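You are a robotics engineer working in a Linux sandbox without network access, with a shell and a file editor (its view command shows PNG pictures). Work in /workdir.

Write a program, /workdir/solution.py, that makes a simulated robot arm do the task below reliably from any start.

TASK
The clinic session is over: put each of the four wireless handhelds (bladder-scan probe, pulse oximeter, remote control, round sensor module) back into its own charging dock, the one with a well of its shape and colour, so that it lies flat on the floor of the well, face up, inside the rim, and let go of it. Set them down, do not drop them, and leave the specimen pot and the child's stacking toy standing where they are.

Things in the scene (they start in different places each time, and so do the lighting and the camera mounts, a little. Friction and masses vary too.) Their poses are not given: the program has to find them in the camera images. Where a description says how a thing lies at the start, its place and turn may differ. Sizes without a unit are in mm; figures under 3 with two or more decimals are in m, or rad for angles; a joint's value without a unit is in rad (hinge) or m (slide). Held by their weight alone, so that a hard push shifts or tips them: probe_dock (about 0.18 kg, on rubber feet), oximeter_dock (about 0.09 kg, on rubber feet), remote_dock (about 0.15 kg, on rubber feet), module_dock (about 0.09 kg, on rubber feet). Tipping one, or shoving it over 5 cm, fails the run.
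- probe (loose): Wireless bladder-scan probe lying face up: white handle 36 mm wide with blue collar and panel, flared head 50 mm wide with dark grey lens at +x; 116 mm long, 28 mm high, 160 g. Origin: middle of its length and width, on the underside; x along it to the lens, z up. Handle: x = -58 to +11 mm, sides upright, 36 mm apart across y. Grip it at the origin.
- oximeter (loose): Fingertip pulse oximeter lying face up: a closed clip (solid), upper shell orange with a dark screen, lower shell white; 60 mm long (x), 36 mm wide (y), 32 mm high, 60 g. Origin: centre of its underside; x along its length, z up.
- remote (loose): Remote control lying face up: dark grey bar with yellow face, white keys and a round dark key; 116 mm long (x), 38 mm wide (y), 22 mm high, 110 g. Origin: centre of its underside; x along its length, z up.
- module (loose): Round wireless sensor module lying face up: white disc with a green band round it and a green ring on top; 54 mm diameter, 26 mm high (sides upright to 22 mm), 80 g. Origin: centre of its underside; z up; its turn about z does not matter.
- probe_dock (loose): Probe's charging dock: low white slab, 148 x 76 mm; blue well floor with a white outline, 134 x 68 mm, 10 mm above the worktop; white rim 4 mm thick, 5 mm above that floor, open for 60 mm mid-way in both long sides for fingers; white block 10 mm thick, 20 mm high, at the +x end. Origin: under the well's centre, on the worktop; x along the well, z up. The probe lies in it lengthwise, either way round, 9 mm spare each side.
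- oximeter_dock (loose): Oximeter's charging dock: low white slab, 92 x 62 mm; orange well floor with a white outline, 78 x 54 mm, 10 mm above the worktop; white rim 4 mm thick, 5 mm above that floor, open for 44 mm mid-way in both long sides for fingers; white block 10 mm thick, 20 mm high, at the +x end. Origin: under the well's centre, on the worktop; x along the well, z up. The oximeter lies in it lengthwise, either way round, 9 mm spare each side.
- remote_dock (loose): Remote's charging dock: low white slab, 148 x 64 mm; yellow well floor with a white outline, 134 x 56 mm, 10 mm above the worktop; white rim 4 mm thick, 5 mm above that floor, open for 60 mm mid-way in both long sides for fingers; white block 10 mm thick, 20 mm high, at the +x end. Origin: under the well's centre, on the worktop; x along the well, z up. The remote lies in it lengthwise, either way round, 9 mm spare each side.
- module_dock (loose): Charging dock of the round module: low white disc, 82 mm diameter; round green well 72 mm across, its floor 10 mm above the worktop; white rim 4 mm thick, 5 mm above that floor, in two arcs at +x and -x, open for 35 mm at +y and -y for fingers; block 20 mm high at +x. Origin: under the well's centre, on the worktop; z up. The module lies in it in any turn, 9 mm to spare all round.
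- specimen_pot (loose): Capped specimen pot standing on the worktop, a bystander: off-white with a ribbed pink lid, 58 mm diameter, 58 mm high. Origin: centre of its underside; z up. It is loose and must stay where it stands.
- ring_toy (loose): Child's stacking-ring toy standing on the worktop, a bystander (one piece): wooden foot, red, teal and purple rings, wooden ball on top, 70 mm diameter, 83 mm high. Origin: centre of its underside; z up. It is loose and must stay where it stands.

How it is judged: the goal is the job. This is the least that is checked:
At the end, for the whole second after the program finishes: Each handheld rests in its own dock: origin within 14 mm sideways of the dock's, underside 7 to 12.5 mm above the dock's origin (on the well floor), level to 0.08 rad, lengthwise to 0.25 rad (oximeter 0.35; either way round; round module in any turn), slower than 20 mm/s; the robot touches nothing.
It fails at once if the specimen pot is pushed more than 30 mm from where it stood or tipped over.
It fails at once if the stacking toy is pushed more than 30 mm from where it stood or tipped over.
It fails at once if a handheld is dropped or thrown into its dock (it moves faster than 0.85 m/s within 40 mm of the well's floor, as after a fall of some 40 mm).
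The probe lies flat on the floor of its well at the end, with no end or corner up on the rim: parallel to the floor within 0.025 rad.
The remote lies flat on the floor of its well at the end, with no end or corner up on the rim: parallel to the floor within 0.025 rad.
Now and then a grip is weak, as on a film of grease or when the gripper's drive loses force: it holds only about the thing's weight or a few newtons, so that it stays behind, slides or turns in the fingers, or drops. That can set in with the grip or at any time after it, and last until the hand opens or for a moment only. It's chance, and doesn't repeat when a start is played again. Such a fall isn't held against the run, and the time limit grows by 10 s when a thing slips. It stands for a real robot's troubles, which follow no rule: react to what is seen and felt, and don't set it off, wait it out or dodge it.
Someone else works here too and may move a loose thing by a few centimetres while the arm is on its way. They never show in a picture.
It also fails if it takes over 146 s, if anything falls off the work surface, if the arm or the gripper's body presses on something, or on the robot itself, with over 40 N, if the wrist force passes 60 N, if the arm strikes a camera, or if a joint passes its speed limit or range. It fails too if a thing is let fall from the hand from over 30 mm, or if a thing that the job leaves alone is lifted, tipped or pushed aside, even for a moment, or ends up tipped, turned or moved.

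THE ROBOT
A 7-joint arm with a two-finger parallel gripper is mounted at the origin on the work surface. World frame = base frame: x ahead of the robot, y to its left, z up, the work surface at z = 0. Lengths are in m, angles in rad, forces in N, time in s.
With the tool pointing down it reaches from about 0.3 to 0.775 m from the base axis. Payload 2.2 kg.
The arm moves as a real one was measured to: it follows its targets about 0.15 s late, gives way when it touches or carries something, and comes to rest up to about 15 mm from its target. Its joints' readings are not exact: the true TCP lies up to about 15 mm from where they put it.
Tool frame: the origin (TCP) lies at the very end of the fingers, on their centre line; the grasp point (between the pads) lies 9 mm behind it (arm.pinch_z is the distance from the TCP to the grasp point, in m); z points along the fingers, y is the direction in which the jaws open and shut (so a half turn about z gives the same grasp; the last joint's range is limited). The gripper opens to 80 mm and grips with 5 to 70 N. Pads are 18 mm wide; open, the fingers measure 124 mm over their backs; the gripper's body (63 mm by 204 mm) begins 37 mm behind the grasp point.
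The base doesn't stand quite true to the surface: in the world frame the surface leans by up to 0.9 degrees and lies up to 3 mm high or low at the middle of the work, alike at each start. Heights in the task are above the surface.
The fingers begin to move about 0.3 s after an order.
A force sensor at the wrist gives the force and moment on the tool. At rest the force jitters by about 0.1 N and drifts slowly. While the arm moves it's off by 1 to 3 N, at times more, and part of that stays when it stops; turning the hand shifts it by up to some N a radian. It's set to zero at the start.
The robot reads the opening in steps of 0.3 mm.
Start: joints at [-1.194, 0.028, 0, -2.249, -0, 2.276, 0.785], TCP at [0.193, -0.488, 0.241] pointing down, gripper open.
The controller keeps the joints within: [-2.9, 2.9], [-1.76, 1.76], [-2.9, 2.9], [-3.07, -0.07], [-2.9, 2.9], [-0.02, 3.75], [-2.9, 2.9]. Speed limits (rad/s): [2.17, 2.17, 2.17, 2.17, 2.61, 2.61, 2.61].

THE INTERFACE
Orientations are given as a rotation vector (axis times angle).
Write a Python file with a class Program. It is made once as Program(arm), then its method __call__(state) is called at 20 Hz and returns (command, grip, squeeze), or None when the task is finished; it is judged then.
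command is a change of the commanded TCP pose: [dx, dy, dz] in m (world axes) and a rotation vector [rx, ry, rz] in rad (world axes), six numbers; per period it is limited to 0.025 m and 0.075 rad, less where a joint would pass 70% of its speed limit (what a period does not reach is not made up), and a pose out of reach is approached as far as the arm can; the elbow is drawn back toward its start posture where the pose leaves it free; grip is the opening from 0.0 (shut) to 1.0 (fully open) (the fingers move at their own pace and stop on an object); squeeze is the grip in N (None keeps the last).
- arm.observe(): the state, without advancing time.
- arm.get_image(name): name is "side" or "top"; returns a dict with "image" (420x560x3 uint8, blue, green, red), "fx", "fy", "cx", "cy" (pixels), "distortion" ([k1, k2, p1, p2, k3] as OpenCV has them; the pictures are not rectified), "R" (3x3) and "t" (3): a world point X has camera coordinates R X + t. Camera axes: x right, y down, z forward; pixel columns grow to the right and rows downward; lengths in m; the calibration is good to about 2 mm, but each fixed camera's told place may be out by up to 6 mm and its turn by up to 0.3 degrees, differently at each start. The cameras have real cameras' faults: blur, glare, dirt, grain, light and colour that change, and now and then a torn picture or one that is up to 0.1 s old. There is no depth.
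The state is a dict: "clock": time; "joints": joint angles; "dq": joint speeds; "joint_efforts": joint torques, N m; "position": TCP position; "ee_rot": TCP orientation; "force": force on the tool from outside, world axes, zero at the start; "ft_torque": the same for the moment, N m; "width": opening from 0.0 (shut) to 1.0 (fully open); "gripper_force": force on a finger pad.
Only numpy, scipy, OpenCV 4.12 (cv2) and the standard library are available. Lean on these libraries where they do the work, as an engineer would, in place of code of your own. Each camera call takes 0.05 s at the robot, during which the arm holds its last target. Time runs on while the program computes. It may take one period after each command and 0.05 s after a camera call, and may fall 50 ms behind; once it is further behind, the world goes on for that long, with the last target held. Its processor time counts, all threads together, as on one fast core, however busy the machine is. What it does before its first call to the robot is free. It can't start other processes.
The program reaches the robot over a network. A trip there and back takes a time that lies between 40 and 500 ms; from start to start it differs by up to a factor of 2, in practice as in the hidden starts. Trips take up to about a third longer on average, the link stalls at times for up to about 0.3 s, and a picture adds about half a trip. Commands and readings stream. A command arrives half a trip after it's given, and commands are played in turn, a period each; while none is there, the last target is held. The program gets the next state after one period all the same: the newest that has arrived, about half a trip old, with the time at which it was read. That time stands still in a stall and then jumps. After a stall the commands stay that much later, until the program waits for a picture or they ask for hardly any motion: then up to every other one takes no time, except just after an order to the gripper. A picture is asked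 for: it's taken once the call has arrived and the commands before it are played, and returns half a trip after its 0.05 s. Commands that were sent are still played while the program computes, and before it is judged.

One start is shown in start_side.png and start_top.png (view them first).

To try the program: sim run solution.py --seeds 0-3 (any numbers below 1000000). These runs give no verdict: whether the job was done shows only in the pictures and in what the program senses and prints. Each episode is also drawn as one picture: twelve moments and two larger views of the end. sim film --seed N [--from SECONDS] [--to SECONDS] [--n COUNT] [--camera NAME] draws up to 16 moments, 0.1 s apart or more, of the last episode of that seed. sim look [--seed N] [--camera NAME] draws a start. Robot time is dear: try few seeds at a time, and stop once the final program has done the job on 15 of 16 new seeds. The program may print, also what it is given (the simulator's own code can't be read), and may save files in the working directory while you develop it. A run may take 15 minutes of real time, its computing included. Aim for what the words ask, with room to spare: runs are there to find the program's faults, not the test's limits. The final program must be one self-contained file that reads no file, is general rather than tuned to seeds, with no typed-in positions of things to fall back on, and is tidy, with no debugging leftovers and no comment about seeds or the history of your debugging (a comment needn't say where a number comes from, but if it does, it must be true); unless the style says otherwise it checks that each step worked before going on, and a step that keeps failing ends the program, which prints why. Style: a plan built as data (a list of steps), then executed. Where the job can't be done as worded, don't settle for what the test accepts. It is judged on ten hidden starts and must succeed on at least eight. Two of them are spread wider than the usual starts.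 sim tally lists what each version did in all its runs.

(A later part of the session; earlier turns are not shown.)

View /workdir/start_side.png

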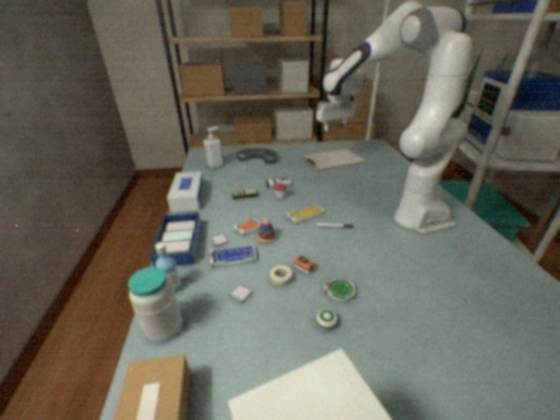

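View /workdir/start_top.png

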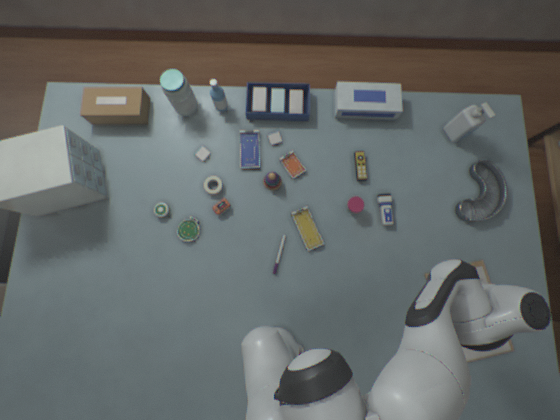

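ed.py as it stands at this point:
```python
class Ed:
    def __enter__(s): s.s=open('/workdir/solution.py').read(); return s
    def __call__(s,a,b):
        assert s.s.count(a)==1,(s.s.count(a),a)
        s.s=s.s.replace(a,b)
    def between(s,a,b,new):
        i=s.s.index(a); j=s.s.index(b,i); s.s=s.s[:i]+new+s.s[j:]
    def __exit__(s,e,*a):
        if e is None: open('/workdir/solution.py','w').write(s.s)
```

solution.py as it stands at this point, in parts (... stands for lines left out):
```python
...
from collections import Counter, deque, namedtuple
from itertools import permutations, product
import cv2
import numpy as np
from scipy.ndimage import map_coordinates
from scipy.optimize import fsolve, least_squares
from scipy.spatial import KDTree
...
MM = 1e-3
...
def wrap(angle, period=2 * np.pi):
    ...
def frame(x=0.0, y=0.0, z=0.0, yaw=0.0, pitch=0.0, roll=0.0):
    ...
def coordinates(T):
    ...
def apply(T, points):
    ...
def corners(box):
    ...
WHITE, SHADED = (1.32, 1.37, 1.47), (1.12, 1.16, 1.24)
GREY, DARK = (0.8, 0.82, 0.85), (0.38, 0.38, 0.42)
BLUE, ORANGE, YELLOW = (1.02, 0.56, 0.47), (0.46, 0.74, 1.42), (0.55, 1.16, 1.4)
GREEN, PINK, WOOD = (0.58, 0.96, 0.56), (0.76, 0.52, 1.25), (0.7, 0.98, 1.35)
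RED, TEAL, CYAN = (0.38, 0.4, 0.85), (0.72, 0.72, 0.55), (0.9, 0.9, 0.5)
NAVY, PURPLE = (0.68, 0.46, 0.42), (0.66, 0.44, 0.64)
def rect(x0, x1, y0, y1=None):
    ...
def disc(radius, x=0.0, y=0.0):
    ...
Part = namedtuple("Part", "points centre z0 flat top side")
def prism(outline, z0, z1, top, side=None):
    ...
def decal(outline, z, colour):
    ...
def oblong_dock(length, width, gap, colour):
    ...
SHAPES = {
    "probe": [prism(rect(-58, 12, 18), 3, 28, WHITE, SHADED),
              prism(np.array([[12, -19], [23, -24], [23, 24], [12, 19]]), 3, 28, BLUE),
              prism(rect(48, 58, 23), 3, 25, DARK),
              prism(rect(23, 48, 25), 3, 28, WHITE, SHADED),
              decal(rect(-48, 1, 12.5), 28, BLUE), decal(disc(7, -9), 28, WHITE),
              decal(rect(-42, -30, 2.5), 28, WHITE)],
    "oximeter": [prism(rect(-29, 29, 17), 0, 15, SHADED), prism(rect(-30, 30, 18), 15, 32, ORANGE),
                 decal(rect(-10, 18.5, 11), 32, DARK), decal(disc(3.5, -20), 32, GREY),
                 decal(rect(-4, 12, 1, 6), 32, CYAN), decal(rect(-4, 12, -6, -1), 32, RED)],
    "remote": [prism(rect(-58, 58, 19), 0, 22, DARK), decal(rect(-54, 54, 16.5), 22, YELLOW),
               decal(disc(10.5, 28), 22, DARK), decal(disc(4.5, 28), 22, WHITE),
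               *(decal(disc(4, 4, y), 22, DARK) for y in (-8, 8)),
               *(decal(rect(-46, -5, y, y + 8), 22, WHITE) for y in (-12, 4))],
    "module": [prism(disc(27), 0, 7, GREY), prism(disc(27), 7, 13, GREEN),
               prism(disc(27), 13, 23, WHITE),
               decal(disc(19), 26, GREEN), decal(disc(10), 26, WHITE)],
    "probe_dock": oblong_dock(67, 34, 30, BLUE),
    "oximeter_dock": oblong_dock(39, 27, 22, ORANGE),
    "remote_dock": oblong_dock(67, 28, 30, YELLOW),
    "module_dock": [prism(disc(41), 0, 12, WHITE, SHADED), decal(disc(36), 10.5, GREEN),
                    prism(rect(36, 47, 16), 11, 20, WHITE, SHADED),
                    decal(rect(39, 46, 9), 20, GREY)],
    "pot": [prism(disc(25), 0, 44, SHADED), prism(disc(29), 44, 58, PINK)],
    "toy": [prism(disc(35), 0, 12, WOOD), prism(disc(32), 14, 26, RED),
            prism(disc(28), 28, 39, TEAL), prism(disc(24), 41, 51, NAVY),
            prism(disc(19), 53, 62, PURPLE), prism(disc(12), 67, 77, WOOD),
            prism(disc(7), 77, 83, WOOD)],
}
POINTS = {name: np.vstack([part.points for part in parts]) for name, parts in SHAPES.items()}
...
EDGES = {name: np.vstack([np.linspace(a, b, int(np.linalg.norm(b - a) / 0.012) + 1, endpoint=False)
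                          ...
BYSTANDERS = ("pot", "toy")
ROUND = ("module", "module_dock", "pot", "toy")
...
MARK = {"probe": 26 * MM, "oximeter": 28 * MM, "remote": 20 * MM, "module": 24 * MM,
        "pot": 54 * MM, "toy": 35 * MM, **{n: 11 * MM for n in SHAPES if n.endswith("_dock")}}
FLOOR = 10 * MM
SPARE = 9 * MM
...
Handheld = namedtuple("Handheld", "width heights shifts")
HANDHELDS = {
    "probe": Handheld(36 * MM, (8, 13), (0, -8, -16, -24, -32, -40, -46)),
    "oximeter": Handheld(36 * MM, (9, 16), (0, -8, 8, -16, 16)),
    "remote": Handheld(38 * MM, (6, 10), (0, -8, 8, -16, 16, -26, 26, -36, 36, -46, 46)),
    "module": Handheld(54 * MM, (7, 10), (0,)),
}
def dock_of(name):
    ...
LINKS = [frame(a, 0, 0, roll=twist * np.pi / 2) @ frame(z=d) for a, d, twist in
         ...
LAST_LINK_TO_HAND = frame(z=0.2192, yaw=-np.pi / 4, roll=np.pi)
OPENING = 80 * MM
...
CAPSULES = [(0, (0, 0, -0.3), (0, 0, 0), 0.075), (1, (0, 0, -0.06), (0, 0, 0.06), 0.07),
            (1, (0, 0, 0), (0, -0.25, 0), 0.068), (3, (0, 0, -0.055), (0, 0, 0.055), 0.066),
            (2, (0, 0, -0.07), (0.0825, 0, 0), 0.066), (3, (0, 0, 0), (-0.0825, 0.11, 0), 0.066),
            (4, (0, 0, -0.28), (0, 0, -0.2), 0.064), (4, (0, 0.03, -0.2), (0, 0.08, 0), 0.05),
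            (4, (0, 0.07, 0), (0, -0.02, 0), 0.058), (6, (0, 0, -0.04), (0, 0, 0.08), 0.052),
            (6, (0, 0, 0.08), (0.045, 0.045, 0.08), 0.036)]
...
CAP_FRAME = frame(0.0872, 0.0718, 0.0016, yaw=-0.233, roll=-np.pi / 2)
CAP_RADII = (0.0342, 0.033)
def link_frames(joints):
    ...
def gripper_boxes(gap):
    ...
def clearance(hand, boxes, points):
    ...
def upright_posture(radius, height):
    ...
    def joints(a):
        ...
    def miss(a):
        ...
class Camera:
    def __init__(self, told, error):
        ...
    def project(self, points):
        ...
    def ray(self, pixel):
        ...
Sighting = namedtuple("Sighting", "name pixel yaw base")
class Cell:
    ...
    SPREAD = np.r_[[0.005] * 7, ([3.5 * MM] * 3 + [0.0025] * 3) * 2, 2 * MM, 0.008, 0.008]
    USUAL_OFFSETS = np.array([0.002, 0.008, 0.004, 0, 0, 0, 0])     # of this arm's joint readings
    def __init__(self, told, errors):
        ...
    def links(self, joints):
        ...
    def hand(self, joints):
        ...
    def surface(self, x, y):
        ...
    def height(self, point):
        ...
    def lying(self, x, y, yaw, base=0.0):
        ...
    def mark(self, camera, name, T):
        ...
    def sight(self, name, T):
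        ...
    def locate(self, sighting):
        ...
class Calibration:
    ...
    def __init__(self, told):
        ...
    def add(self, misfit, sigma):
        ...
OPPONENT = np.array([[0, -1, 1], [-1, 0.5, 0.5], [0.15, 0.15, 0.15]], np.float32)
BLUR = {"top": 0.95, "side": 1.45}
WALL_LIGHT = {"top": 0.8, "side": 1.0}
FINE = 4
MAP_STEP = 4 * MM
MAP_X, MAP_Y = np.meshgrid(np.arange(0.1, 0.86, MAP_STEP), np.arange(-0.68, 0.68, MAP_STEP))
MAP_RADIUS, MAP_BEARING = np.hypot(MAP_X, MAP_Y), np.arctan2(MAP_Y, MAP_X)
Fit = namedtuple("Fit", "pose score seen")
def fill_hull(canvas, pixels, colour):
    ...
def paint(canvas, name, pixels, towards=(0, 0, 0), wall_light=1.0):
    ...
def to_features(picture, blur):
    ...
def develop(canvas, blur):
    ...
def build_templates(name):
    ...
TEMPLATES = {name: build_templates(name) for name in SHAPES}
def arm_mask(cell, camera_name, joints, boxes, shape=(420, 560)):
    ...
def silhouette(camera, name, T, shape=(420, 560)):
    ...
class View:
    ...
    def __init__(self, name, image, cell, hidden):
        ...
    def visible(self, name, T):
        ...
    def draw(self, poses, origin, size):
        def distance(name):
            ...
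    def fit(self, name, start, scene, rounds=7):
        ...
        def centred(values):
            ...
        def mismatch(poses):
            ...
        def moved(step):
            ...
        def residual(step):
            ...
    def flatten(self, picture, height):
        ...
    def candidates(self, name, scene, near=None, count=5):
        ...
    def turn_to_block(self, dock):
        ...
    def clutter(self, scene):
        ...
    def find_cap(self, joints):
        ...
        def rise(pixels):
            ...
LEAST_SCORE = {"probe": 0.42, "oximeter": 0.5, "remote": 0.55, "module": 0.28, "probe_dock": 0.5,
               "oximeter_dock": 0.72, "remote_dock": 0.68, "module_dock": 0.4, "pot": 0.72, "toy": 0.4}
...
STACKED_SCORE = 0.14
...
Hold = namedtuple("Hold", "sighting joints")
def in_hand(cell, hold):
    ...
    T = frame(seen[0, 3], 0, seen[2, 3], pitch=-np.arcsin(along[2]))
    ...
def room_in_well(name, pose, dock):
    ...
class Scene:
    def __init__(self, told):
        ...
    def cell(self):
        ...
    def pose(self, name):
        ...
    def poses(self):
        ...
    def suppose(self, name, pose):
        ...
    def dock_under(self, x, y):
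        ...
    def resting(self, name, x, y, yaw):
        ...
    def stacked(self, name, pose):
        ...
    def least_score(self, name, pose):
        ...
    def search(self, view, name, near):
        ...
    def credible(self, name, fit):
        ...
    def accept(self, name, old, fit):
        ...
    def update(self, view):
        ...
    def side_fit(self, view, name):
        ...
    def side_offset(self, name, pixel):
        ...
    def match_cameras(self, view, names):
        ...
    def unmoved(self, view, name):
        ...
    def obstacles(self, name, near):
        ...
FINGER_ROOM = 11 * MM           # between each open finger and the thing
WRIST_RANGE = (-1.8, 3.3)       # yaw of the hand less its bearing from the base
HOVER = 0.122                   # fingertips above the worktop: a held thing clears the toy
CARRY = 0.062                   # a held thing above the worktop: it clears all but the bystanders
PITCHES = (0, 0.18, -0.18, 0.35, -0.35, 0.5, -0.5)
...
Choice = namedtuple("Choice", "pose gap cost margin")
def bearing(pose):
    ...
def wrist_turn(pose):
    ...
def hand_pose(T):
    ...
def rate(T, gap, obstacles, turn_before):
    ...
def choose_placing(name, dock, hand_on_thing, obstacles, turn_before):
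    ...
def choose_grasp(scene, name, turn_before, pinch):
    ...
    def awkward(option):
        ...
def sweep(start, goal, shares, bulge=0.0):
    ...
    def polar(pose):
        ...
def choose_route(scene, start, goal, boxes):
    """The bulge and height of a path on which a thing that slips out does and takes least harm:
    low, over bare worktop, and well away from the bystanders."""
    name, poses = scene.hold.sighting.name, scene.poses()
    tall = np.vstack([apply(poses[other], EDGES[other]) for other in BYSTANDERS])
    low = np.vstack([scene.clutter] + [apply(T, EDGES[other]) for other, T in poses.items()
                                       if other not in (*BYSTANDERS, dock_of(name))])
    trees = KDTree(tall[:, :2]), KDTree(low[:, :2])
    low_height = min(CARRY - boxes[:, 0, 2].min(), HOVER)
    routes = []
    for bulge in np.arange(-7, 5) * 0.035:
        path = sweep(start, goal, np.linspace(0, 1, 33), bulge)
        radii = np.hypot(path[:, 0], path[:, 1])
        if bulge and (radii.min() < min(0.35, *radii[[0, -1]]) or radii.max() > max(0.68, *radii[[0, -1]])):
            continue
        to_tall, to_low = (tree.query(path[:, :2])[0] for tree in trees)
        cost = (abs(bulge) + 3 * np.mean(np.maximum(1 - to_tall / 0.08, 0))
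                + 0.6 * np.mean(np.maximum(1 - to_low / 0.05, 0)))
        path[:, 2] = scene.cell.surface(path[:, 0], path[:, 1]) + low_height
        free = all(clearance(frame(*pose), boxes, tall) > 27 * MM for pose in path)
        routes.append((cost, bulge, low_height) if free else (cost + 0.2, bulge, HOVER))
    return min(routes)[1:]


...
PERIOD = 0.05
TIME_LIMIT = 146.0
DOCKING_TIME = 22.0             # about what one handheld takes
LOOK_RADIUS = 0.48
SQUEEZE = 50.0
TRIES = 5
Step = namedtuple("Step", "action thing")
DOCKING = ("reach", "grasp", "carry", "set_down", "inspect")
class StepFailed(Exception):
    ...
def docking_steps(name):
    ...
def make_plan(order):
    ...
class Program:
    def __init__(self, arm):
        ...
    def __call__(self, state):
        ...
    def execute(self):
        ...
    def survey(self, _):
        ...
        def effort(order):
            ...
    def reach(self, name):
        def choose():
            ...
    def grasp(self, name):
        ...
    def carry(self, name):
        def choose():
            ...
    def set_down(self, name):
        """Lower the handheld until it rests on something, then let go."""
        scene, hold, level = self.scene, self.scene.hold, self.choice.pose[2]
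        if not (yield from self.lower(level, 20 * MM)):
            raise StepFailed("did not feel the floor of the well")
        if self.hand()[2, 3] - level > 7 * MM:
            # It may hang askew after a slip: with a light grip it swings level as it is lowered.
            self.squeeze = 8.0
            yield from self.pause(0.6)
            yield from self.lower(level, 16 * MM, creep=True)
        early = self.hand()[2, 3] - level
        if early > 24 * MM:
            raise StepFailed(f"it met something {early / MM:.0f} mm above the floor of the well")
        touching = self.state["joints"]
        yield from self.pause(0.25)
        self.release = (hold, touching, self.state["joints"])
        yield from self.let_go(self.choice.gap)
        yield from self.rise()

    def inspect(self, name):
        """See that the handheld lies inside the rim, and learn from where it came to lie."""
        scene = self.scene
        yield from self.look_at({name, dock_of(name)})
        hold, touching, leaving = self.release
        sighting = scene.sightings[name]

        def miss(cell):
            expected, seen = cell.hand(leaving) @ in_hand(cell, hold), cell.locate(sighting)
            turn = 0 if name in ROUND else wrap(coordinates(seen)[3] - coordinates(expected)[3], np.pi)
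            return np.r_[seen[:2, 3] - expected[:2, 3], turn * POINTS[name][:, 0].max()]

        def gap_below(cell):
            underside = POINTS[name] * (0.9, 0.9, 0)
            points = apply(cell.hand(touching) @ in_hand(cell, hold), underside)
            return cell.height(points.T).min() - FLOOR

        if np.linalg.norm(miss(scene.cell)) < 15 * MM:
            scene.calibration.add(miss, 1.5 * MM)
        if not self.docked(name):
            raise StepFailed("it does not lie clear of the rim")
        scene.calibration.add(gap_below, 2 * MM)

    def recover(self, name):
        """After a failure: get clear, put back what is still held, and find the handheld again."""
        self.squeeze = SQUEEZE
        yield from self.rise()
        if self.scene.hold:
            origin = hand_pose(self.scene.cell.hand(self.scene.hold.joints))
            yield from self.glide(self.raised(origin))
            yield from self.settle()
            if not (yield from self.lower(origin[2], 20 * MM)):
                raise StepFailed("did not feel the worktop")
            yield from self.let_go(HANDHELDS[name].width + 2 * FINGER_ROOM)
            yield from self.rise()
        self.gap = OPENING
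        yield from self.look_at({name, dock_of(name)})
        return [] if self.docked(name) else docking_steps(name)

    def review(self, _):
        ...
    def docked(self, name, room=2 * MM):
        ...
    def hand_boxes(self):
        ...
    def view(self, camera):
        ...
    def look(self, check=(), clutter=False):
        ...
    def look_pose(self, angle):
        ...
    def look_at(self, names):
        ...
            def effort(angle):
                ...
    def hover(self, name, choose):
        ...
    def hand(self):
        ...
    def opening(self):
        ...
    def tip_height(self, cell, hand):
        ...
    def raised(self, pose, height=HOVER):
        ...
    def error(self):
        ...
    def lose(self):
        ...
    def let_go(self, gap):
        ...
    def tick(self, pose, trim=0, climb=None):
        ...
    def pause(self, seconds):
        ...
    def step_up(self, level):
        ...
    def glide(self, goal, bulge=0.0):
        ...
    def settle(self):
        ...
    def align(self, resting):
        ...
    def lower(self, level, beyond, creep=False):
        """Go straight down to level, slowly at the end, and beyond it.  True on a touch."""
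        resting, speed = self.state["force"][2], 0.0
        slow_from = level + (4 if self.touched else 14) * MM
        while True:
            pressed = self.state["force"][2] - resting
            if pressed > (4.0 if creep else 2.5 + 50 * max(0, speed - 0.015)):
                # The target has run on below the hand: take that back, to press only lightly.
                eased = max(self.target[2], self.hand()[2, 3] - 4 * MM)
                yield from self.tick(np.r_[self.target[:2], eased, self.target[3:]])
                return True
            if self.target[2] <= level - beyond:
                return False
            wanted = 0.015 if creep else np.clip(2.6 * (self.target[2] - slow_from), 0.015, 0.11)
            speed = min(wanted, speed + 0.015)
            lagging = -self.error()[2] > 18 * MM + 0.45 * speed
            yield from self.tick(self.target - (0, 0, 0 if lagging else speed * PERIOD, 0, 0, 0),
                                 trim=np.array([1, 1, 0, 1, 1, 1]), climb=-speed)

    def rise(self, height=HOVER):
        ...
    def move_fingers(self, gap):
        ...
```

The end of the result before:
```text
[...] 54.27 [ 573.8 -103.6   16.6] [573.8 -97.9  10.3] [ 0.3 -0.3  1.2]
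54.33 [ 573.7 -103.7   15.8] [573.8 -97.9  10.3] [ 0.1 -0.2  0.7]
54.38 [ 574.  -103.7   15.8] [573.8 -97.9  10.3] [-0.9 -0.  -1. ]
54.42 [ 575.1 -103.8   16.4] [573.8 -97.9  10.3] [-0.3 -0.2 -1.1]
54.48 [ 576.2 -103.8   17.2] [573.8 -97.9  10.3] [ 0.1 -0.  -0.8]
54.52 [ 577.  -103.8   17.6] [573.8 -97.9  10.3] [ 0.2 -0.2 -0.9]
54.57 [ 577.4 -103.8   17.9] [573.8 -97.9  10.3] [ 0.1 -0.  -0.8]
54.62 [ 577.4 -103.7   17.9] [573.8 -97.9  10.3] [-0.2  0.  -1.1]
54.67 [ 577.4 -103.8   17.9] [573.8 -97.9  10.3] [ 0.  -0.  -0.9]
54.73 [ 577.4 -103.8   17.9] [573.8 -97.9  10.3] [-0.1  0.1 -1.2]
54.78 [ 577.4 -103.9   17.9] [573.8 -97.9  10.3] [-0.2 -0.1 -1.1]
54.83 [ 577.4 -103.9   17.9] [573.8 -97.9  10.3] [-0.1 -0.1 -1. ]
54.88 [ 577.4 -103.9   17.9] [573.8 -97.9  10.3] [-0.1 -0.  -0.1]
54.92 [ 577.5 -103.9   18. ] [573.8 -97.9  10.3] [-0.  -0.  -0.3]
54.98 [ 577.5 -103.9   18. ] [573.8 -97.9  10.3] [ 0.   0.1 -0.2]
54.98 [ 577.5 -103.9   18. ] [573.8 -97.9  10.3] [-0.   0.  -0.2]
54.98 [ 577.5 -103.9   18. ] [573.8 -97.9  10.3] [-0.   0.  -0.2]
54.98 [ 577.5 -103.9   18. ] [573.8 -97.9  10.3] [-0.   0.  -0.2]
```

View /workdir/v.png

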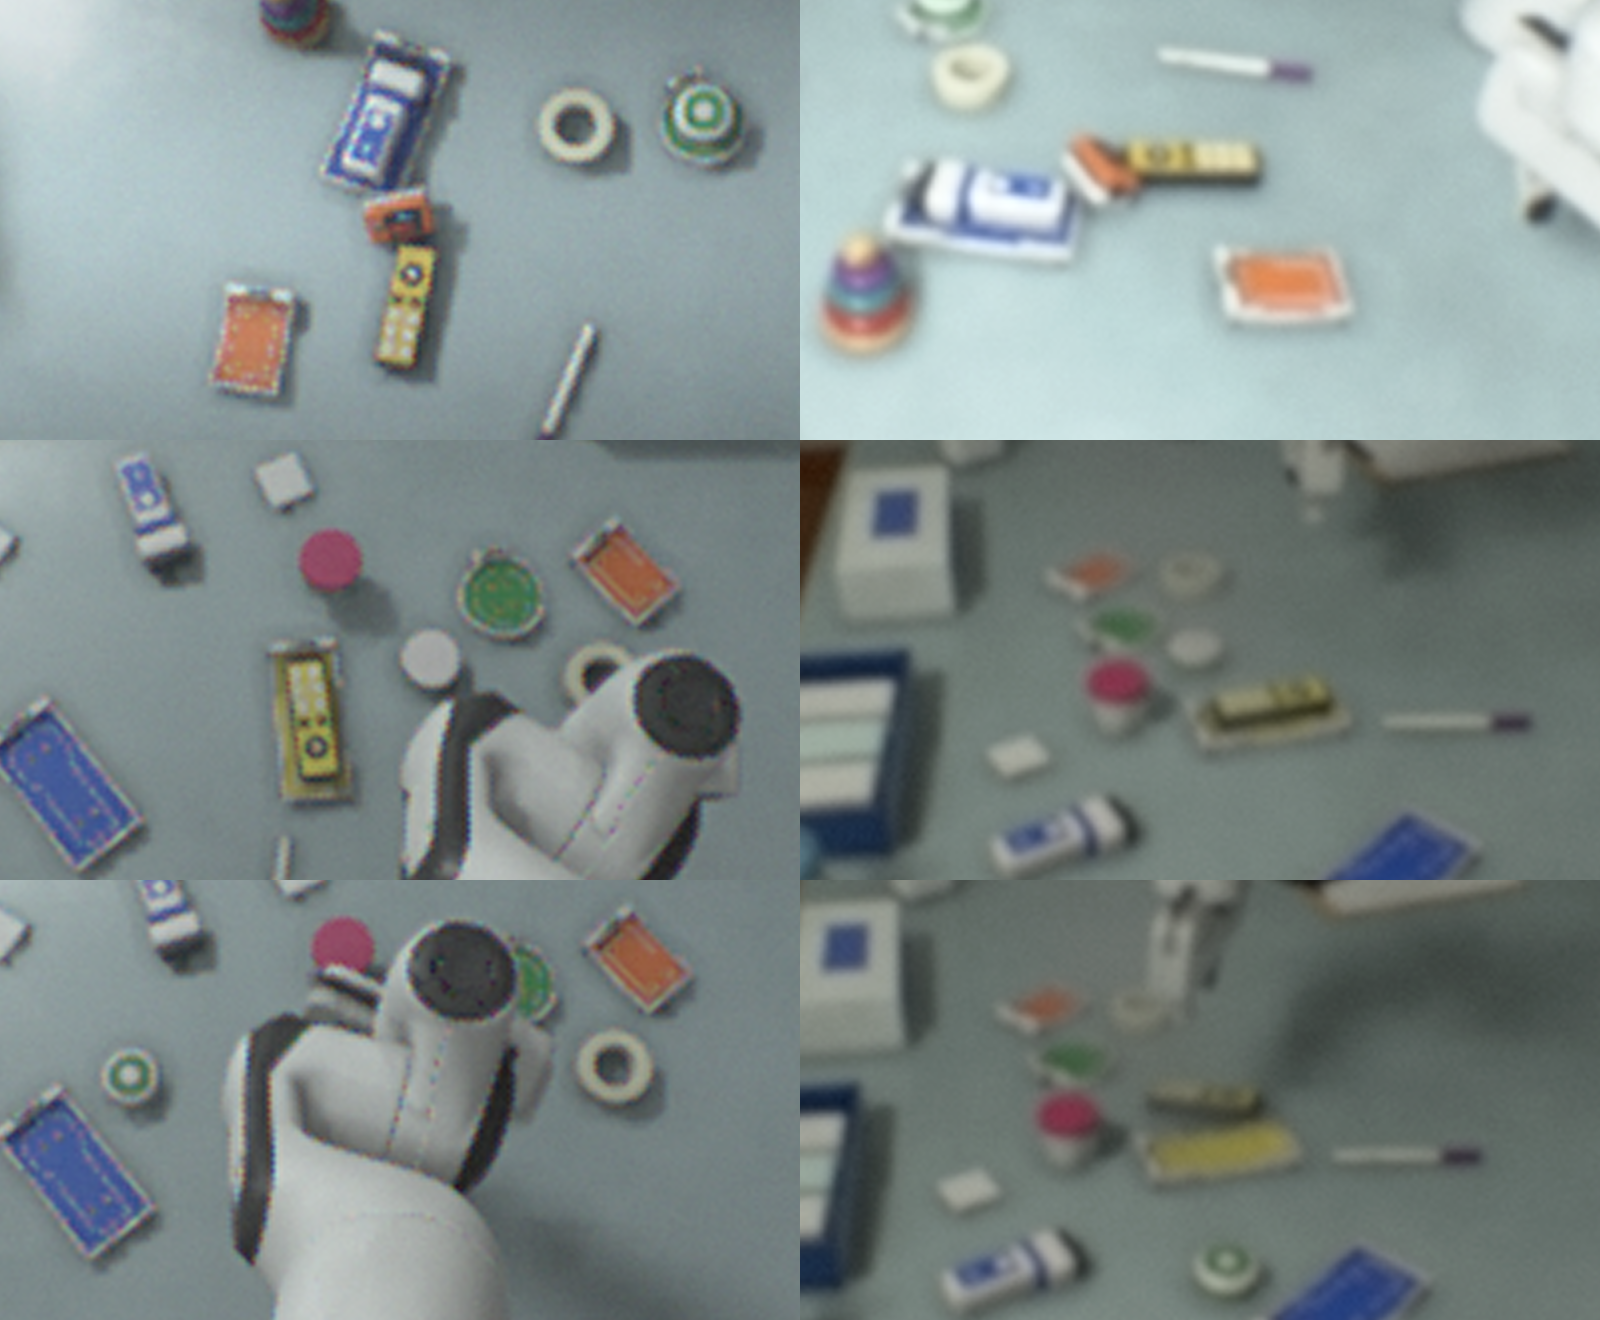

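```bash
cd /workdir; python3 - <<'E'
from ed import Ed
with Ed() as r:
    r('+ 0.6 * np.mean(np.maximum(1 - to_low / 0.05, 0))','+ 1.6 * np.mean(np.maximum(1 - to_low / 0.05, 0))')
    r('(abs(bulge) + 3 * np.mean','(abs(bulge) + 5 * np.mean')
    r('''        if not (yield from self.lower(level, 20 * MM)):
            raise StepFailed("did not feel the floor of the well")
''','''        # In a weak grip it slides up unfelt; by the end of this descent it is down all the same.
        yield from self.lower(level, 18 * MM)
''')
    r('''        scene.calibration.add(gap_below, 2 * MM)
''','''        if abs(gap_below(scene.cell)) < 4 * MM:
            scene.calibration.add(gap_below, 2 * MM)
''')
    r('''        resting, speed = self.state["force"][2], 0.0
''','''        resting, speed = self.state["force"][2], 0.0
        self.target[2] = self.hand()[2, 3]
''')
    r('''            if not (yield from self.lower(origin[2], 20 * MM)):
                raise StepFailed("did not feel the worktop")
''','''            yield from self.lower(origin[2], 18 * MM)
''')
E
sed -n '/^# What is known/,$p' solution.py
```

```text
# What is known about the scene
# ---------------------------------------------------------------------------------------------

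# Scores that tell a thing from all else in the picture.
LEAST_SCORE = {"probe": 0.42, "oximeter": 0.5, "remote": 0.55, "module": 0.28, "probe_dock": 0.5,
               "oximeter_dock": 0.72, "remote_dock": 0.68, "module_dock": 0.4, "pot": 0.72, "toy": 0.4}
# A handheld and its dock have one colour, so stacked they match their drawings less well.
STACKED_SCORE = 0.14

# A handheld in the fingers: where it had been seen, and the joints when they closed on it.
Hold = namedtuple("Hold", "sighting joints")


def in_hand(cell, hold):
    """The held thing's frame in the hand's: the jaws have centred it and squared it up."""
    seen = np.linalg.inv(cell.hand(hold.joints)) @ cell.locate(hold.sighting)
    along = np.cross((0, 1, 0), seen[:3, 2])
    along /= np.linalg.norm(along)
    T = frame(seen[0, 3], 0, seen[2, 3], pitch=-np.arcsin(along[2]))
    return T if seen[0, 0] > 0 or hold.sighting.name in ROUND else T @ frame(yaw=np.pi)


def room_in_well(name, pose, dock):
    """The least gap between a handheld and the rim of its well; negative if it overlaps."""
    well = SHAPES[dock_of(name)][1].points[:, :2]
    outline = apply(np.linalg.inv(dock) @ pose, POINTS[name])[:, :2]
    if name in ROUND:
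        return well.max() - np.linalg.norm(outline, axis=1).max()
    return (well.max(0) - abs(outline)).min()


class Scene:
    def __init__(self, told):
        self.calibration = Calibration(told)
        self.sightings, self.scores = {}, {}
        self.side_offsets = {}      # where the side camera sees a thing, less where it should
        self.hold = None
        self.clutter = np.zeros((0, 3))

    @property
    def cell(self):
        return self.calibration.cell

    def pose(self, name):
        return self.cell.locate(self.sightings[name])

    def poses(self):
        return {name: self.pose(name) for name in self.sightings}

    def suppose(self, name, pose):
        """Note where a thing should be, until it has been seen there."""
        self.sightings[name] = self.cell.sight(name, self.resting(name, *coordinates(pose)[[0, 1, 3]]))
        self.scores[name] = 0.0
        self.scores[dock_of(name)] = STACKED_SCORE
        self.side_offsets.pop(name, None)

    def dock_under(self, x, y):
        for dock in map(dock_of, HANDHELDS):
            if dock in self.sightings:
                slab = apply(self.pose(dock), SHAPES[dock][0].points)[:, :2]
                if cv2.pointPolygonTest(cv2.convexHull(np.float32(slab)), (x, y), False) > 0:
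                    return dock
        return None

    def resting(self, name, x, y, yaw):
        """The frame of a thing at a place: on a dock if it is a handheld well over one."""
        flat = self.cell.lying(x, y, yaw)
        if name in HANDHELDS:
            half = 0.7 * POINTS[name].max(0)
            spots = apply(flat, np.array([(0, 0, 0), *corners((-half, half))[::2]]))
            if any(self.dock_under(*spot[:2]) for spot in spots):
                return self.cell.lying(x, y, yaw, FLOOR)
        return flat

    def stacked(self, name, pose):
        """Whether this is a handheld on a dock, or a dock with its handheld on it."""
        guest = self.sightings.get(name.removesuffix("_dock"))
        if name.endswith("_dock") and guest:
            return np.linalg.norm(self.cell.locate(guest)[:2, 3] - pose[:2, 3]) < 0.04
        return self.cell.height(pose[:3, 3]) > FLOOR / 2

    def least_score(self, name, pose):
        """The score that a fit must reach; less is asked where the thing is known to be."""
        if self.stacked(name, pose):
            return STACKED_SCORE
        known = name in self.sightings and np.linalg.norm((self.pose(name) - pose)[:2, 3]) < 5 * MM
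        return LEAST_SCORE[name] * (0.7 if known else 1)

    def search(self, view, name, near):
        """The best fit of a thing near a point, or anywhere if there is none."""
        poses = self.poses()
        starts = view.candidates(name, poses, near)
        if name in HANDHELDS and near is not None and name in poses:
            # On a dock the templates do not match, so try round the place where it should be.
            x, y, _, yaw = coordinates(poses[name])[:4]
            around = product(*[np.linspace(-0.032, 0.032, 5)] * 2)
            starts += [(x + dx, y + dy, yaw) for dx, dy in around if self.dock_under(x + dx, y + dy)]
        fits = [view.fit(name, self.resting(name, *start), poses, 3) for start in starts]
        best = max(fits, key=lambda fit: fit.score if fit.seen > 0.6 else -1)
        start = self.resting(name, *coordinates(best.pose)[[0, 1, 3]])
        if name == "module_dock":
            start = view.turn_to_block(start)
        turns = (0,) if name in ROUND else (0, np.pi)
        if name == "oximeter" and name in poses and self.dock_under(*start[:2, 3]):
            # Orange on orange, its ends look alike: take it to lie the way round it was.
            turns = (0 if start[:3, 0] @ poses[name][:3, 0] > 0 else np.pi,)
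        return max((view.fit(name, start @ frame(yaw=turn), poses) for turn in turns),
                   key=lambda fit: fit.score)

    def credible(self, name, fit):
        return fit.seen > 0.6 and fit.score > self.least_score(name, fit.pose)

    def accept(self, name, old, fit):
        """Note a fit.  True if it agrees with an earlier one, with which it is then merged."""
        x, y, _, yaw = coordinates(fit.pose)[:4]
        stacked, agrees = self.stacked(name, fit.pose), False
        if old is not None:
            turn = wrap(coordinates(old)[3] - yaw, np.pi)
            if stacked and name == "oximeter" and abs(turn) < 0.2:
                yaw, turn = yaw + turn, 0   # only its nearly square screen shows its turn there
            shift = np.linalg.norm(old[:2, 3] - (x, y))
            tolerance = 2.5 if not stacked else 3.5 if name in HANDHELDS else 5
            agrees = self.scores[name] > 0 and max(shift, 0.04 * abs(turn)) < tolerance * MM
        if agrees:
            keep = 0.9 if stacked and name not in HANDHELDS else 0.5
            x, y = keep * old[:2, 3] + (1 - keep) * np.array([x, y])
            yaw += keep * turn
        else:
            self.side_offsets.pop(name, None)
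        self.sightings[name] = self.cell.sight(name, self.resting(name, x, y, yaw))
        self.scores[name] = fit.score
        return agrees

    def update(self, view):
        """Take in a top picture.  Returns the things found as expected and those that were not."""
        steady, changed = set(), set()
        for name in reversed(SHAPES):
            if self.hold and name == self.hold.sighting.name:
                continue
            fits, old = [], None
            if name in self.sightings:
                old = self.pose(name)
                if view.visible(name, old) < 0.9:
                    continue
                fits.append(view.fit(name, old, self.poses()))
                if (not self.credible(name, fits[0]) or fits[0].score < self.scores[name] - 0.15
                        or np.linalg.norm((fits[0].pose - old)[:2, 3]) > 8 * MM):
                    fits.append(self.search(view, name, old[:2, 3]))
            if not any(self.credible(name, fit) for fit in fits):
                fits.append(self.search(view, name, None))
            fits = [fit for fit in fits if self.credible(name, fit)]
            if not fits:
                changed.add(name)
                continue
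            fit = max(fits, key=lambda fit: fit.score)
            (steady if self.accept(name, old, fit) else changed).add(name)
        return steady, changed

    def side_fit(self, view, name):
        """The pixel at which the side camera sees a thing near its known place, or None."""
        pose = self.pose(name)
        fit = view.fit(name, pose, self.poses())
        swing = abs(wrap(coordinates(fit.pose)[3] - coordinates(pose)[3])) * POINTS[name][:, 0].max()
        if fit.seen < 0.45 or fit.score < 0.9 * self.least_score(name, pose) or swing > 14 * MM:
            return None
        return view.cell.mark("side", name, fit.pose)

    def side_offset(self, name, pixel):
        return pixel - self.cell.mark("side", name, self.pose(name))

    def match_cameras(self, view, names):
        """Learn how the side camera sees things that the top camera has just confirmed."""
        names = [name for name in names if name not in self.side_offsets
                 and view.visible(name, self.pose(name)) > 0.9]
        pixels = {name: pixel for name in names if (pixel := self.side_fit(view, name)) is not None}
        for name, pixel in pixels.items():
            sighting = self.sightings[name]
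            self.calibration.add(lambda c: c.mark("side", name, c.locate(sighting)) - pixel, 0.6)
        for name, pixel in pixels.items():
            self.side_offsets[name] = np.clip(self.side_offset(name, pixel), -1, 1)

    def unmoved(self, view, name):
        """Whether the side camera shows a thing at its known place."""
        pixel = self.side_fit(view, name)
        if pixel is None:
            return False
        shift = self.side_offset(name, pixel) - self.side_offsets.get(name, 0)
        distance = np.linalg.norm(view.camera.place - self.pose(name)[:3, 3])
        return np.linalg.norm(shift) < 1.4 / distance

    def obstacles(self, name, near):
        """Points of the bystanders, and of all else but name and its dock, round a place."""
        tall, low = [np.full((1, 3), 9.0)], [np.full((1, 3), 9.0), self.clutter]
        for other, T in self.poses().items():
            if other not in (name, dock_of(name)):
                (tall if other in BYSTANDERS else low).append(apply(T, EDGES[other]))
        return [np.vstack([points[:1], points[np.linalg.norm(points[:, :2] - near[:2, 3], axis=1) < 0.2]])
                for points in (np.vstack(tall), np.vstack(low))]


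# ---------------------------------------------------------------------------------------------
# Choosing grasps.  A hand pose is (x, y, z, yaw, pitch, roll), its yaw unwrapped to suit joint 7.
# ---------------------------------------------------------------------------------------------

FINGER_ROOM = 11 * MM           # between each open finger and the thing
WRIST_RANGE = (-1.8, 3.3)       # yaw of the hand less its bearing from the base
HOVER = 0.122                   # fingertips above the worktop: a held thing clears the toy
CARRY = 0.062                   # a held thing above the worktop: it clears all but the bystanders
PITCHES = (0, 0.18, -0.18, 0.35, -0.35, 0.5, -0.5)

# hand pose, opening, cost, and the least distance to a bystander
Choice = namedtuple("Choice", "pose gap cost margin")


def bearing(pose):
    return np.arctan2(pose[1], pose[0])


def wrist_turn(pose):
    return pose[3] - bearing(pose)


def hand_pose(T):
    pose = coordinates(T)
    middle = np.mean(WRIST_RANGE)
    pose[3] = bearing(pose) + middle + wrap(wrist_turn(pose) - middle)
    return pose


def rate(T, gap, obstacles, turn_before):
    """Rate a hand frame by its room and by how well it suits the arm."""
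    pose, boxes = hand_pose(T), gripper_boxes(gap)
    tall, low = (clearance(T, boxes, points) for points in obstacles)
    reach = np.linalg.norm(apply(T, np.array([0, 0, 0.22]))[:2])
    cost = (0.15 * max(0, 17 - tall / MM) ** 2 + 0.1 * max(0, 5 - low / MM) ** 2
            + 0.4 * abs(wrist_turn(pose) - turn_before)
            + 1e3 * (max(0, reach - 0.765) + max(0, 0.33 - reach))
            + 1e4 * (not WRIST_RANGE[0] < wrist_turn(pose) < WRIST_RANGE[1]))
    return Choice(pose, gap, cost, tall)


def choose_placing(name, dock, hand_on_thing, obstacles, turn_before):
    """The best hand pose that lays the thing in the middle of its well.

    Near a bystander the hand rolls a little, and the thing lands on a long edge first."""
    width = HANDHELDS[name].width
    skews = (0, 0.3, -0.3, 0.6, -0.6, 0.85, -0.85) if name in ROUND else (0,)
    best = None
    for roll, skew, half_turn in product((0, 0.07, -0.07, 0.13, -0.13), skews, (0, np.pi)):
        awkward = 3 * abs(skew) + 25 * abs(roll)
        if best and awkward >= best.cost:
            continue
        thing = dock @ frame(z=FLOOR + abs(roll) * width / 2, yaw=skew + half_turn, roll=roll)
        choice = rate(thing @ hand_on_thing, width + 18 * MM, obstacles, turn_before)
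        if not best or awkward + choice.cost < best.cost:
            best = choice._replace(cost=awkward + choice.cost)
    return best


def choose_grasp(scene, name, turn_before, pinch):
    """The plainest grasp that leaves room both where the thing lies and at its dock.

    Near a bystander the hand grips higher or off centre, leans along the thing, or stands to
    one side and lets the closing jaws draw the thing over."""
    spec, pose, dock = HANDHELDS[name], scene.pose(name), scene.pose(dock_of(name))
    here, there = scene.obstacles(name, pose), scene.obstacles(name, dock)
    on_dock = scene.sightings[name].base > FLOOR / 2
    if not on_dock:
        here[1] = np.vstack([here[1], apply(dock, EDGES[dock_of(name)])])
    turns = np.arange(12) * np.pi / 6 if name in ROUND else (0, np.pi)
    asides = (0,) if name in ROUND else (0, 10, -10)

    def awkward(option):
        shift, height, pitch, aside = option
        return (0.12 * abs(shift) + 0.003 * shift ** 2 + 0.2 * (height - spec.heights[0])
                + 12 * abs(pitch) + 0.2 * abs(aside))

    best = None
    for option in sorted(product(spec.shifts, spec.heights, PITCHES, asides), key=awkward):
        if best and awkward(option) >= best.cost:
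            break
        shift, height, pitch, aside = option
        grip = (frame(shift * MM, 0, (height + 5 * abs(pitch)) * MM + pinch, pitch=pitch)
                @ frame(z=-pinch))
        gap = min(spec.width + 2 * (FINGER_ROOM + abs(aside) * MM), OPENING)
        for turn in turns:
            spin, flip = (frame(yaw=turn), frame()) if name in ROUND else (frame(), frame(yaw=turn))
            pick = rate(pose @ spin @ frame(y=aside * MM) @ grip @ flip, gap, here, turn_before)
            if best and awkward(option) + pick.cost >= best.cost:
                continue
            place = choose_placing(name, dock, grip @ flip, there, wrist_turn(pick.pose))
            cost = awkward(option) + pick.cost + place.cost
            if not best or cost < best.cost:
                best = pick._replace(cost=cost)
    return best


def sweep(start, goal, shares, bulge=0.0):
    """Hand poses on a path round the base, drawn in or out by bulge half way."""
    def polar(pose):
        return np.r_[np.hypot(pose[0], pose[1]), bearing(pose), pose[2:]]

    path = polar(start) + np.outer(shares, polar(goal) - polar(start))
    radius = path[:, 0] + bulge * np.sin(np.pi * shares)
    return np.c_[radius * np.cos(path[:, 1]), radius * np.sin(path[:, 1]), path[:, 2:]]


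def choose_route(scene, start, goal, boxes):
    """The bulge and height of a path on which a thing that slips out does and takes least harm:
< truncated lines 310-455 >
...d(scene.sightings.pop(name), self.state["joints"]), width
        yield from self.rise(CARRY)

    def carry(self, name):
        def choose():
            dock = self.scene.pose(dock_of(name))
            return choose_placing(name, dock, np.linalg.inv(in_hand(self.scene.cell, self.scene.hold)),
                                  self.scene.obstacles(name, dock), wrist_turn(self.target))

        yield from self.hover(dock_of(name), choose)

    def set_down(self, name):
        """Lower the handheld until it rests on something, then let go."""
        scene, hold, level = self.scene, self.scene.hold, self.choice.pose[2]
        # In a weak grip it slides up unfelt; by the end of this descent it is down all the same.
        yield from self.lower(level, 18 * MM)
        if self.hand()[2, 3] - level > 7 * MM:
            # It may hang askew after a slip: with a light grip it swings level as it is lowered.
            self.squeeze = 8.0
            yield from self.pause(0.6)
            yield from self.lower(level, 16 * MM, creep=True)
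        early = self.hand()[2, 3] - level
        if early > 24 * MM:
            raise StepFailed(f"it met something {early / MM:.0f} mm above the floor of the well")
        touching = self.state["joints"]
        yield from self.pause(0.25)
        self.release = (hold, touching, self.state["joints"])
        yield from self.let_go(self.choice.gap)
        yield from self.rise()

    def inspect(self, name):
        """See that the handheld lies inside the rim, and learn from where it came to lie."""
        scene = self.scene
        yield from self.look_at({name, dock_of(name)})
        hold, touching, leaving = self.release
        sighting = scene.sightings[name]

        def miss(cell):
            expected, seen = cell.hand(leaving) @ in_hand(cell, hold), cell.locate(sighting)
            turn = 0 if name in ROUND else wrap(coordinates(seen)[3] - coordinates(expected)[3], np.pi)
            return np.r_[seen[:2, 3] - expected[:2, 3], turn * POINTS[name][:, 0].max()]

        def gap_below(cell):
            underside = POINTS[name] * (0.9, 0.9, 0)
            points = apply(cell.hand(touching) @ in_hand(cell, hold), underside)
            return cell.height(points.T).min() - FLOOR

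        if np.linalg.norm(miss(scene.cell)) < 15 * MM:
            scene.calibration.add(miss, 1.5 * MM)
        if not self.docked(name):
            raise StepFailed("it does not lie clear of the rim")
        if abs(gap_below(scene.cell)) < 4 * MM:
            scene.calibration.add(gap_below, 2 * MM)

    def recover(self, name):
        """After a failure: get clear, put back what is still held, and find the handheld again."""
        self.squeeze = SQUEEZE
        yield from self.rise()
        if self.scene.hold:
            origin = hand_pose(self.scene.cell.hand(self.scene.hold.joints))
            yield from self.glide(self.raised(origin))
            yield from self.settle()
            yield from self.lower(origin[2], 18 * MM)
            yield from self.let_go(HANDHELDS[name].width + 2 * FINGER_ROOM)
            yield from self.rise()
        self.gap = OPENING
        yield from self.look_at({name, dock_of(name)})
        return [] if self.docked(name) else docking_steps(name)

    def review(self, _):
        """Check all docks once more; plan again for a handheld that has been disturbed."""
        yield from self.look_at({*HANDHELDS, *map(dock_of, HANDHELDS)})
        again = [name for name in HANDHELDS if not self.docked(name, room=MM)]
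        return make_plan(again) if again else []

    def docked(self, name, room=2 * MM):
        """Whether a handheld lies inside its rim: with room to spare, while time allows a redo."""
        rooms = {other: room_in_well(other, self.scene.pose(other), self.scene.pose(dock_of(other)))
                 for other in HANDHELDS}
        to_do = sum(rooms[other] < 0 for other in HANDHELDS if other != name)
        hurried = self.state["clock"] + (to_do + 1) * DOCKING_TIME > TIME_LIMIT
        return rooms[name] > (0 if hurried else room)

    # ----- looking

    def hand_boxes(self):
        boxes = list(gripper_boxes(self.opening()))
        if self.scene.hold:
            points = apply(in_hand(self.scene.cell, self.scene.hold), POINTS[self.scene.hold.sighting.name])
            boxes.append((points.min(0), points.max(0)))
        return np.array(boxes)

    def view(self, camera):
        image = self.arm.get_image(camera)["image"]
        self.state = self.arm.observe()
        hidden = arm_mask(self.scene.cell, camera, self.state["joints"], self.hand_boxes(), image.shape[:2])
        return View(camera, image, self.scene.cell, hidden)

    def look(self, check=(), clutter=False):
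        """Take pictures.  Returns the things that they confirm: all that the top camera sees
        twice at one place, and those of check that the side camera sees unmoved."""
        scene, side = self.scene, self.view("side")
        confirmed, cap = set(), None
        for _ in range(3):
            before, top = self.state["joints"], self.view("top")
            joints = self.state["joints"]
            steady, changed = scene.update(top)
            confirmed = (confirmed | steady) - changed
            if cap is None and abs(joints - before).max() < 0.004:
                cap = top.find_cap(joints)
                if cap is not None:
                    scene.calibration.add(
                        lambda c: c.cameras["top"].project((c.links(joints)[5] @ CAP_FRAME)[:3, 3]) - cap, 0.4)
            if not changed & set(scene.sightings):
                break
        if clutter:
            scene.clutter = top.clutter(scene.poses())
        scene.match_cameras(side, confirmed)
        return confirmed | {name for name in set(check) - confirmed if scene.unmoved(side, name)}

    def look_pose(self, angle):
        x, y = LOOK_RADIUS * np.cos(angle), LOOK_RADIUS * np.sin(angle)
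        turn = np.clip(wrist_turn(self.target), *WRIST_RANGE)
        return np.array([x, y, self.scene.cell.surface(x, y) + HOVER, angle + turn, 0, 0])

    def look_at(self, names):
        """Swing aside, as little as may be, until the top camera has confirmed these things."""
        scene, names = self.scene, set(names)
        angles = list(np.linspace(-1.2, 1.2, 25))
        for _ in range(4):
            areas = [cv2.dilate(np.uint8(silhouette(scene.cell.cameras["top"], name, scene.pose(name))),
                                np.ones((9, 9), np.uint8)) > 0 for name in names]

            def effort(angle):
                joints = self.look_posture + (angle, 0, 0, 0, 0, 0, -wrist_turn(self.target))
                hidden = arm_mask(scene.cell, "top", joints, self.hand_boxes())
                return abs(angle - bearing(self.target)) + 3 * sum(hidden[area].any() for area in areas)

            angle = min(angles, key=effort)
            angles = [a for a in angles if abs(a - angle) > 0.25]
            yield from self.glide(self.look_pose(angle))
            yield from self.settle()
            names -= self.look()
            if not names:
                return
        raise StepFailed(f"cannot see {', '.join(sorted(names))}")

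    def hover(self, name, choose):
        """Go to above the pose that choose() gives, and make sure nothing there has been moved."""
        scene, trusted = self.scene, set()
        for _ in range(4):
            choice = choose()
            bulge, height = 0, HOVER
            if scene.hold:
                bulge, height = choose_route(scene, self.target, choice.pose, self.hand_boxes())
            yield from self.rise(height)
            yield from self.glide(self.raised(choice.pose, height), bulge)
            yield from self.rise()
            yield from self.settle()
            names = {name} | {other for other in BYSTANDERS if 45 * MM > clearance(
                frame(*choice.pose), gripper_boxes(choice.gap), apply(scene.pose(other), EDGES[other]))}
            doubtful = names - self.look(names) - trusted
            if doubtful:
                yield from self.look_at(doubtful)
                trusted |= doubtful
                continue
            self.choice = choose()
            if self.choice.margin < 2 * MM:
                raise StepFailed("a bystander stands too close")
            yield from self.glide(self.raised(self.choice.pose))
            return
        raise StepFailed(f"{name} does not stay in one place")

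    # ----- moving

    def hand(self):
        return self.scene.cell.hand(self.state["joints"])

    def opening(self):
        return self.state["width"] * OPENING

    def tip_height(self, cell, hand):
        """Height of the lowest corner of the fingertips above the worktop."""
        tips = apply(hand, np.c_[rect(-0.008, 0.008, self.opening() / 2 + 0.005), np.zeros(4)])
        return cell.height(tips.T).min()

    def raised(self, pose, height=HOVER):
        return np.r_[pose[:2], self.scene.cell.surface(*pose[:2]) + height, pose[3:]]

    def error(self):
        """Shift and rotation vector from where the hand is to its target."""
        target, hand = frame(*self.target), self.hand()
        return np.r_[target[:3, 3] - hand[:3, 3], cv2.Rodrigues(target[:3, :3] @ hand[:3, :3].T)[0].ravel()]

    def lose(self):
        hold, self.scene.hold, self.gripped = self.scene.hold, None, None
        self.scene.suppose(hold.sighting.name, self.hand() @ in_hand(self.scene.cell, hold))

    def let_go(self, gap):
        self.lose()
        yield from self.move_fingers(gap)
        self.squeeze = SQUEEZE

    def tick(self, pose, trim=0, climb=None):
        """One period: move the target to pose, and work off the error in the axes given by trim.

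        The shoulder lags more than the elbow, so the hand strays outward as it climbs and inward
        as it sinks.  Given the speed of the climb, the command leads the other way."""
        if self.gripped and self.opening() < self.gripped - 6 * MM:
            self.lose()
            raise StepFailed("it slipped out of the fingers")
        turn = cv2.Rodrigues(frame(*pose)[:3, :3] @ frame(*self.target)[:3, :3].T)[0].ravel()
        command = np.r_[pose[:3] - self.target[:3], turn]
        command += np.clip(0.08 * self.error(), -0.001, 0.001) * trim
        if climb is not None:
            lead = -(3.2 * MM * np.sign(climb) + 0.055 * climb) * pose[:2] / np.linalg.norm(pose[:2])
            command[:2] += lead - self.lead
            self.lead = lead
        self.target = np.array(pose)
        yield command

    def pause(self, seconds):
        for _ in range(round(seconds / PERIOD)):
            yield from self.tick(self.target)

    def step_up(self, level):
        for step in np.linspace(self.target[2], level, 4)[1:]:
            yield from self.tick(np.r_[self.target[:2], step, self.target[3:]], climb=0.01)

    def glide(self, goal, bulge=0.0):
        path = sweep(self.target, goal, np.linspace(0, 1, 21), bulge)
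        steps = np.diff(path, axis=0) * 20
        radial = np.diff(np.hypot(path[:, 0], path[:, 1])) * 20
        swing = bearing(goal) - bearing(self.target)
        seconds = 1.3 * max(np.linalg.norm(steps[:, :3], axis=1).max() / 0.45, abs(radial).max() / 0.3,
                            np.linalg.norm(steps[0, 3:]) / 1.35, abs(steps[0, 3] - swing) / 1.6)
        seconds = max(seconds, min(0.8, 1.2 * np.sqrt(seconds)))
        u = np.linspace(0, 1, int(seconds / PERIOD) + 3)[1:-1]
        speed = np.minimum(1, np.minimum(u, 1 - u) / 0.23)
        for pose in sweep(self.target, goal, np.cumsum(speed) / speed.sum(), bulge):
            yield from self.tick(pose, climb=0)

    def settle(self):
        """Wait for the arm to stand still, and make up for motion that it did not follow."""
        for _ in range(3):
            yield from self.pause(0.25)
            for _ in range(30):
                if abs(self.state["dq"]).max() < 0.04:
                    break
                yield from self.pause(PERIOD)
            error = self.error()
            if np.linalg.norm(error[:3]) < 20 * MM and np.linalg.norm(error[3:]) < 0.08:
                return
            goal, self.target = self.target, hand_pose(self.hand())
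            yield from self.glide(goal)

    def align(self, resting):
        """Bring the hand onto its target, unless it meets something."""
        yield from self.pause(0.4)
        for _ in range(24):
            if abs(self.error()[:3]).max() < 2.5 * MM or self.state["force"][2] - resting > 6:
                return
            yield from self.tick(self.target, trim=1)

    def lower(self, level, beyond, creep=False):
        """Go straight down to level, slowly at the end, and beyond it.  True on a touch."""
        resting, speed = self.state["force"][2], 0.0
        self.target[2] = self.hand()[2, 3]
        slow_from = level + (4 if self.touched else 14) * MM
        while True:
            pressed = self.state["force"][2] - resting
            if pressed > (4.0 if creep else 2.5 + 50 * max(0, speed - 0.015)):
                # The target has run on below the hand: take that back, to press only lightly.
                eased = max(self.target[2], self.hand()[2, 3] - 4 * MM)
                yield from self.tick(np.r_[self.target[:2], eased, self.target[3:]])
                return True
            if self.target[2] <= level - beyond:
                return False
            wanted = 0.015 if creep else np.clip(2.6 * (self.target[2] - slow_from), 0.015, 0.11)
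            speed = min(wanted, speed + 0.015)
            lagging = -self.error()[2] > 18 * MM + 0.45 * speed
            yield from self.tick(self.target - (0, 0, 0 if lagging else speed * PERIOD, 0, 0, 0),
                                 trim=np.array([1, 1, 0, 1, 1, 1]), climb=-speed)

    def rise(self, height=HOVER):
        """Go straight up to a height above the worktop, gently while the fingers are beside things."""
        top, speed = self.raised(self.target, height)[2], 0.0
        while self.target[2] < top - MM:
            left = top - self.target[2]
            speed = min(speed + 0.02, 0.06 if height - left < 0.037 else 0.16, np.sqrt(1.2 * left))
            yield from self.tick(self.target + (0, 0, min(speed * PERIOD, left), 0, 0, 0), climb=speed)

    def move_fingers(self, gap):
        """Open or close, and wait until the fingers have got there or stand still."""
        self.gap = gap
        start, recent = self.opening(), deque(maxlen=4)
        for _ in range(60):
            yield from self.pause(PERIOD)
            if not recent or self.state["clock"] > recent[-1][0]:
                recent.append((self.state["clock"], self.opening()))
            still = len(recent) == 4 and np.ptp([opening for _, opening in recent]) < 0.7 * MM
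            if abs(self.opening() - gap) < 2 * MM or still and abs(self.opening() - start) > 3 * MM:
                return
```

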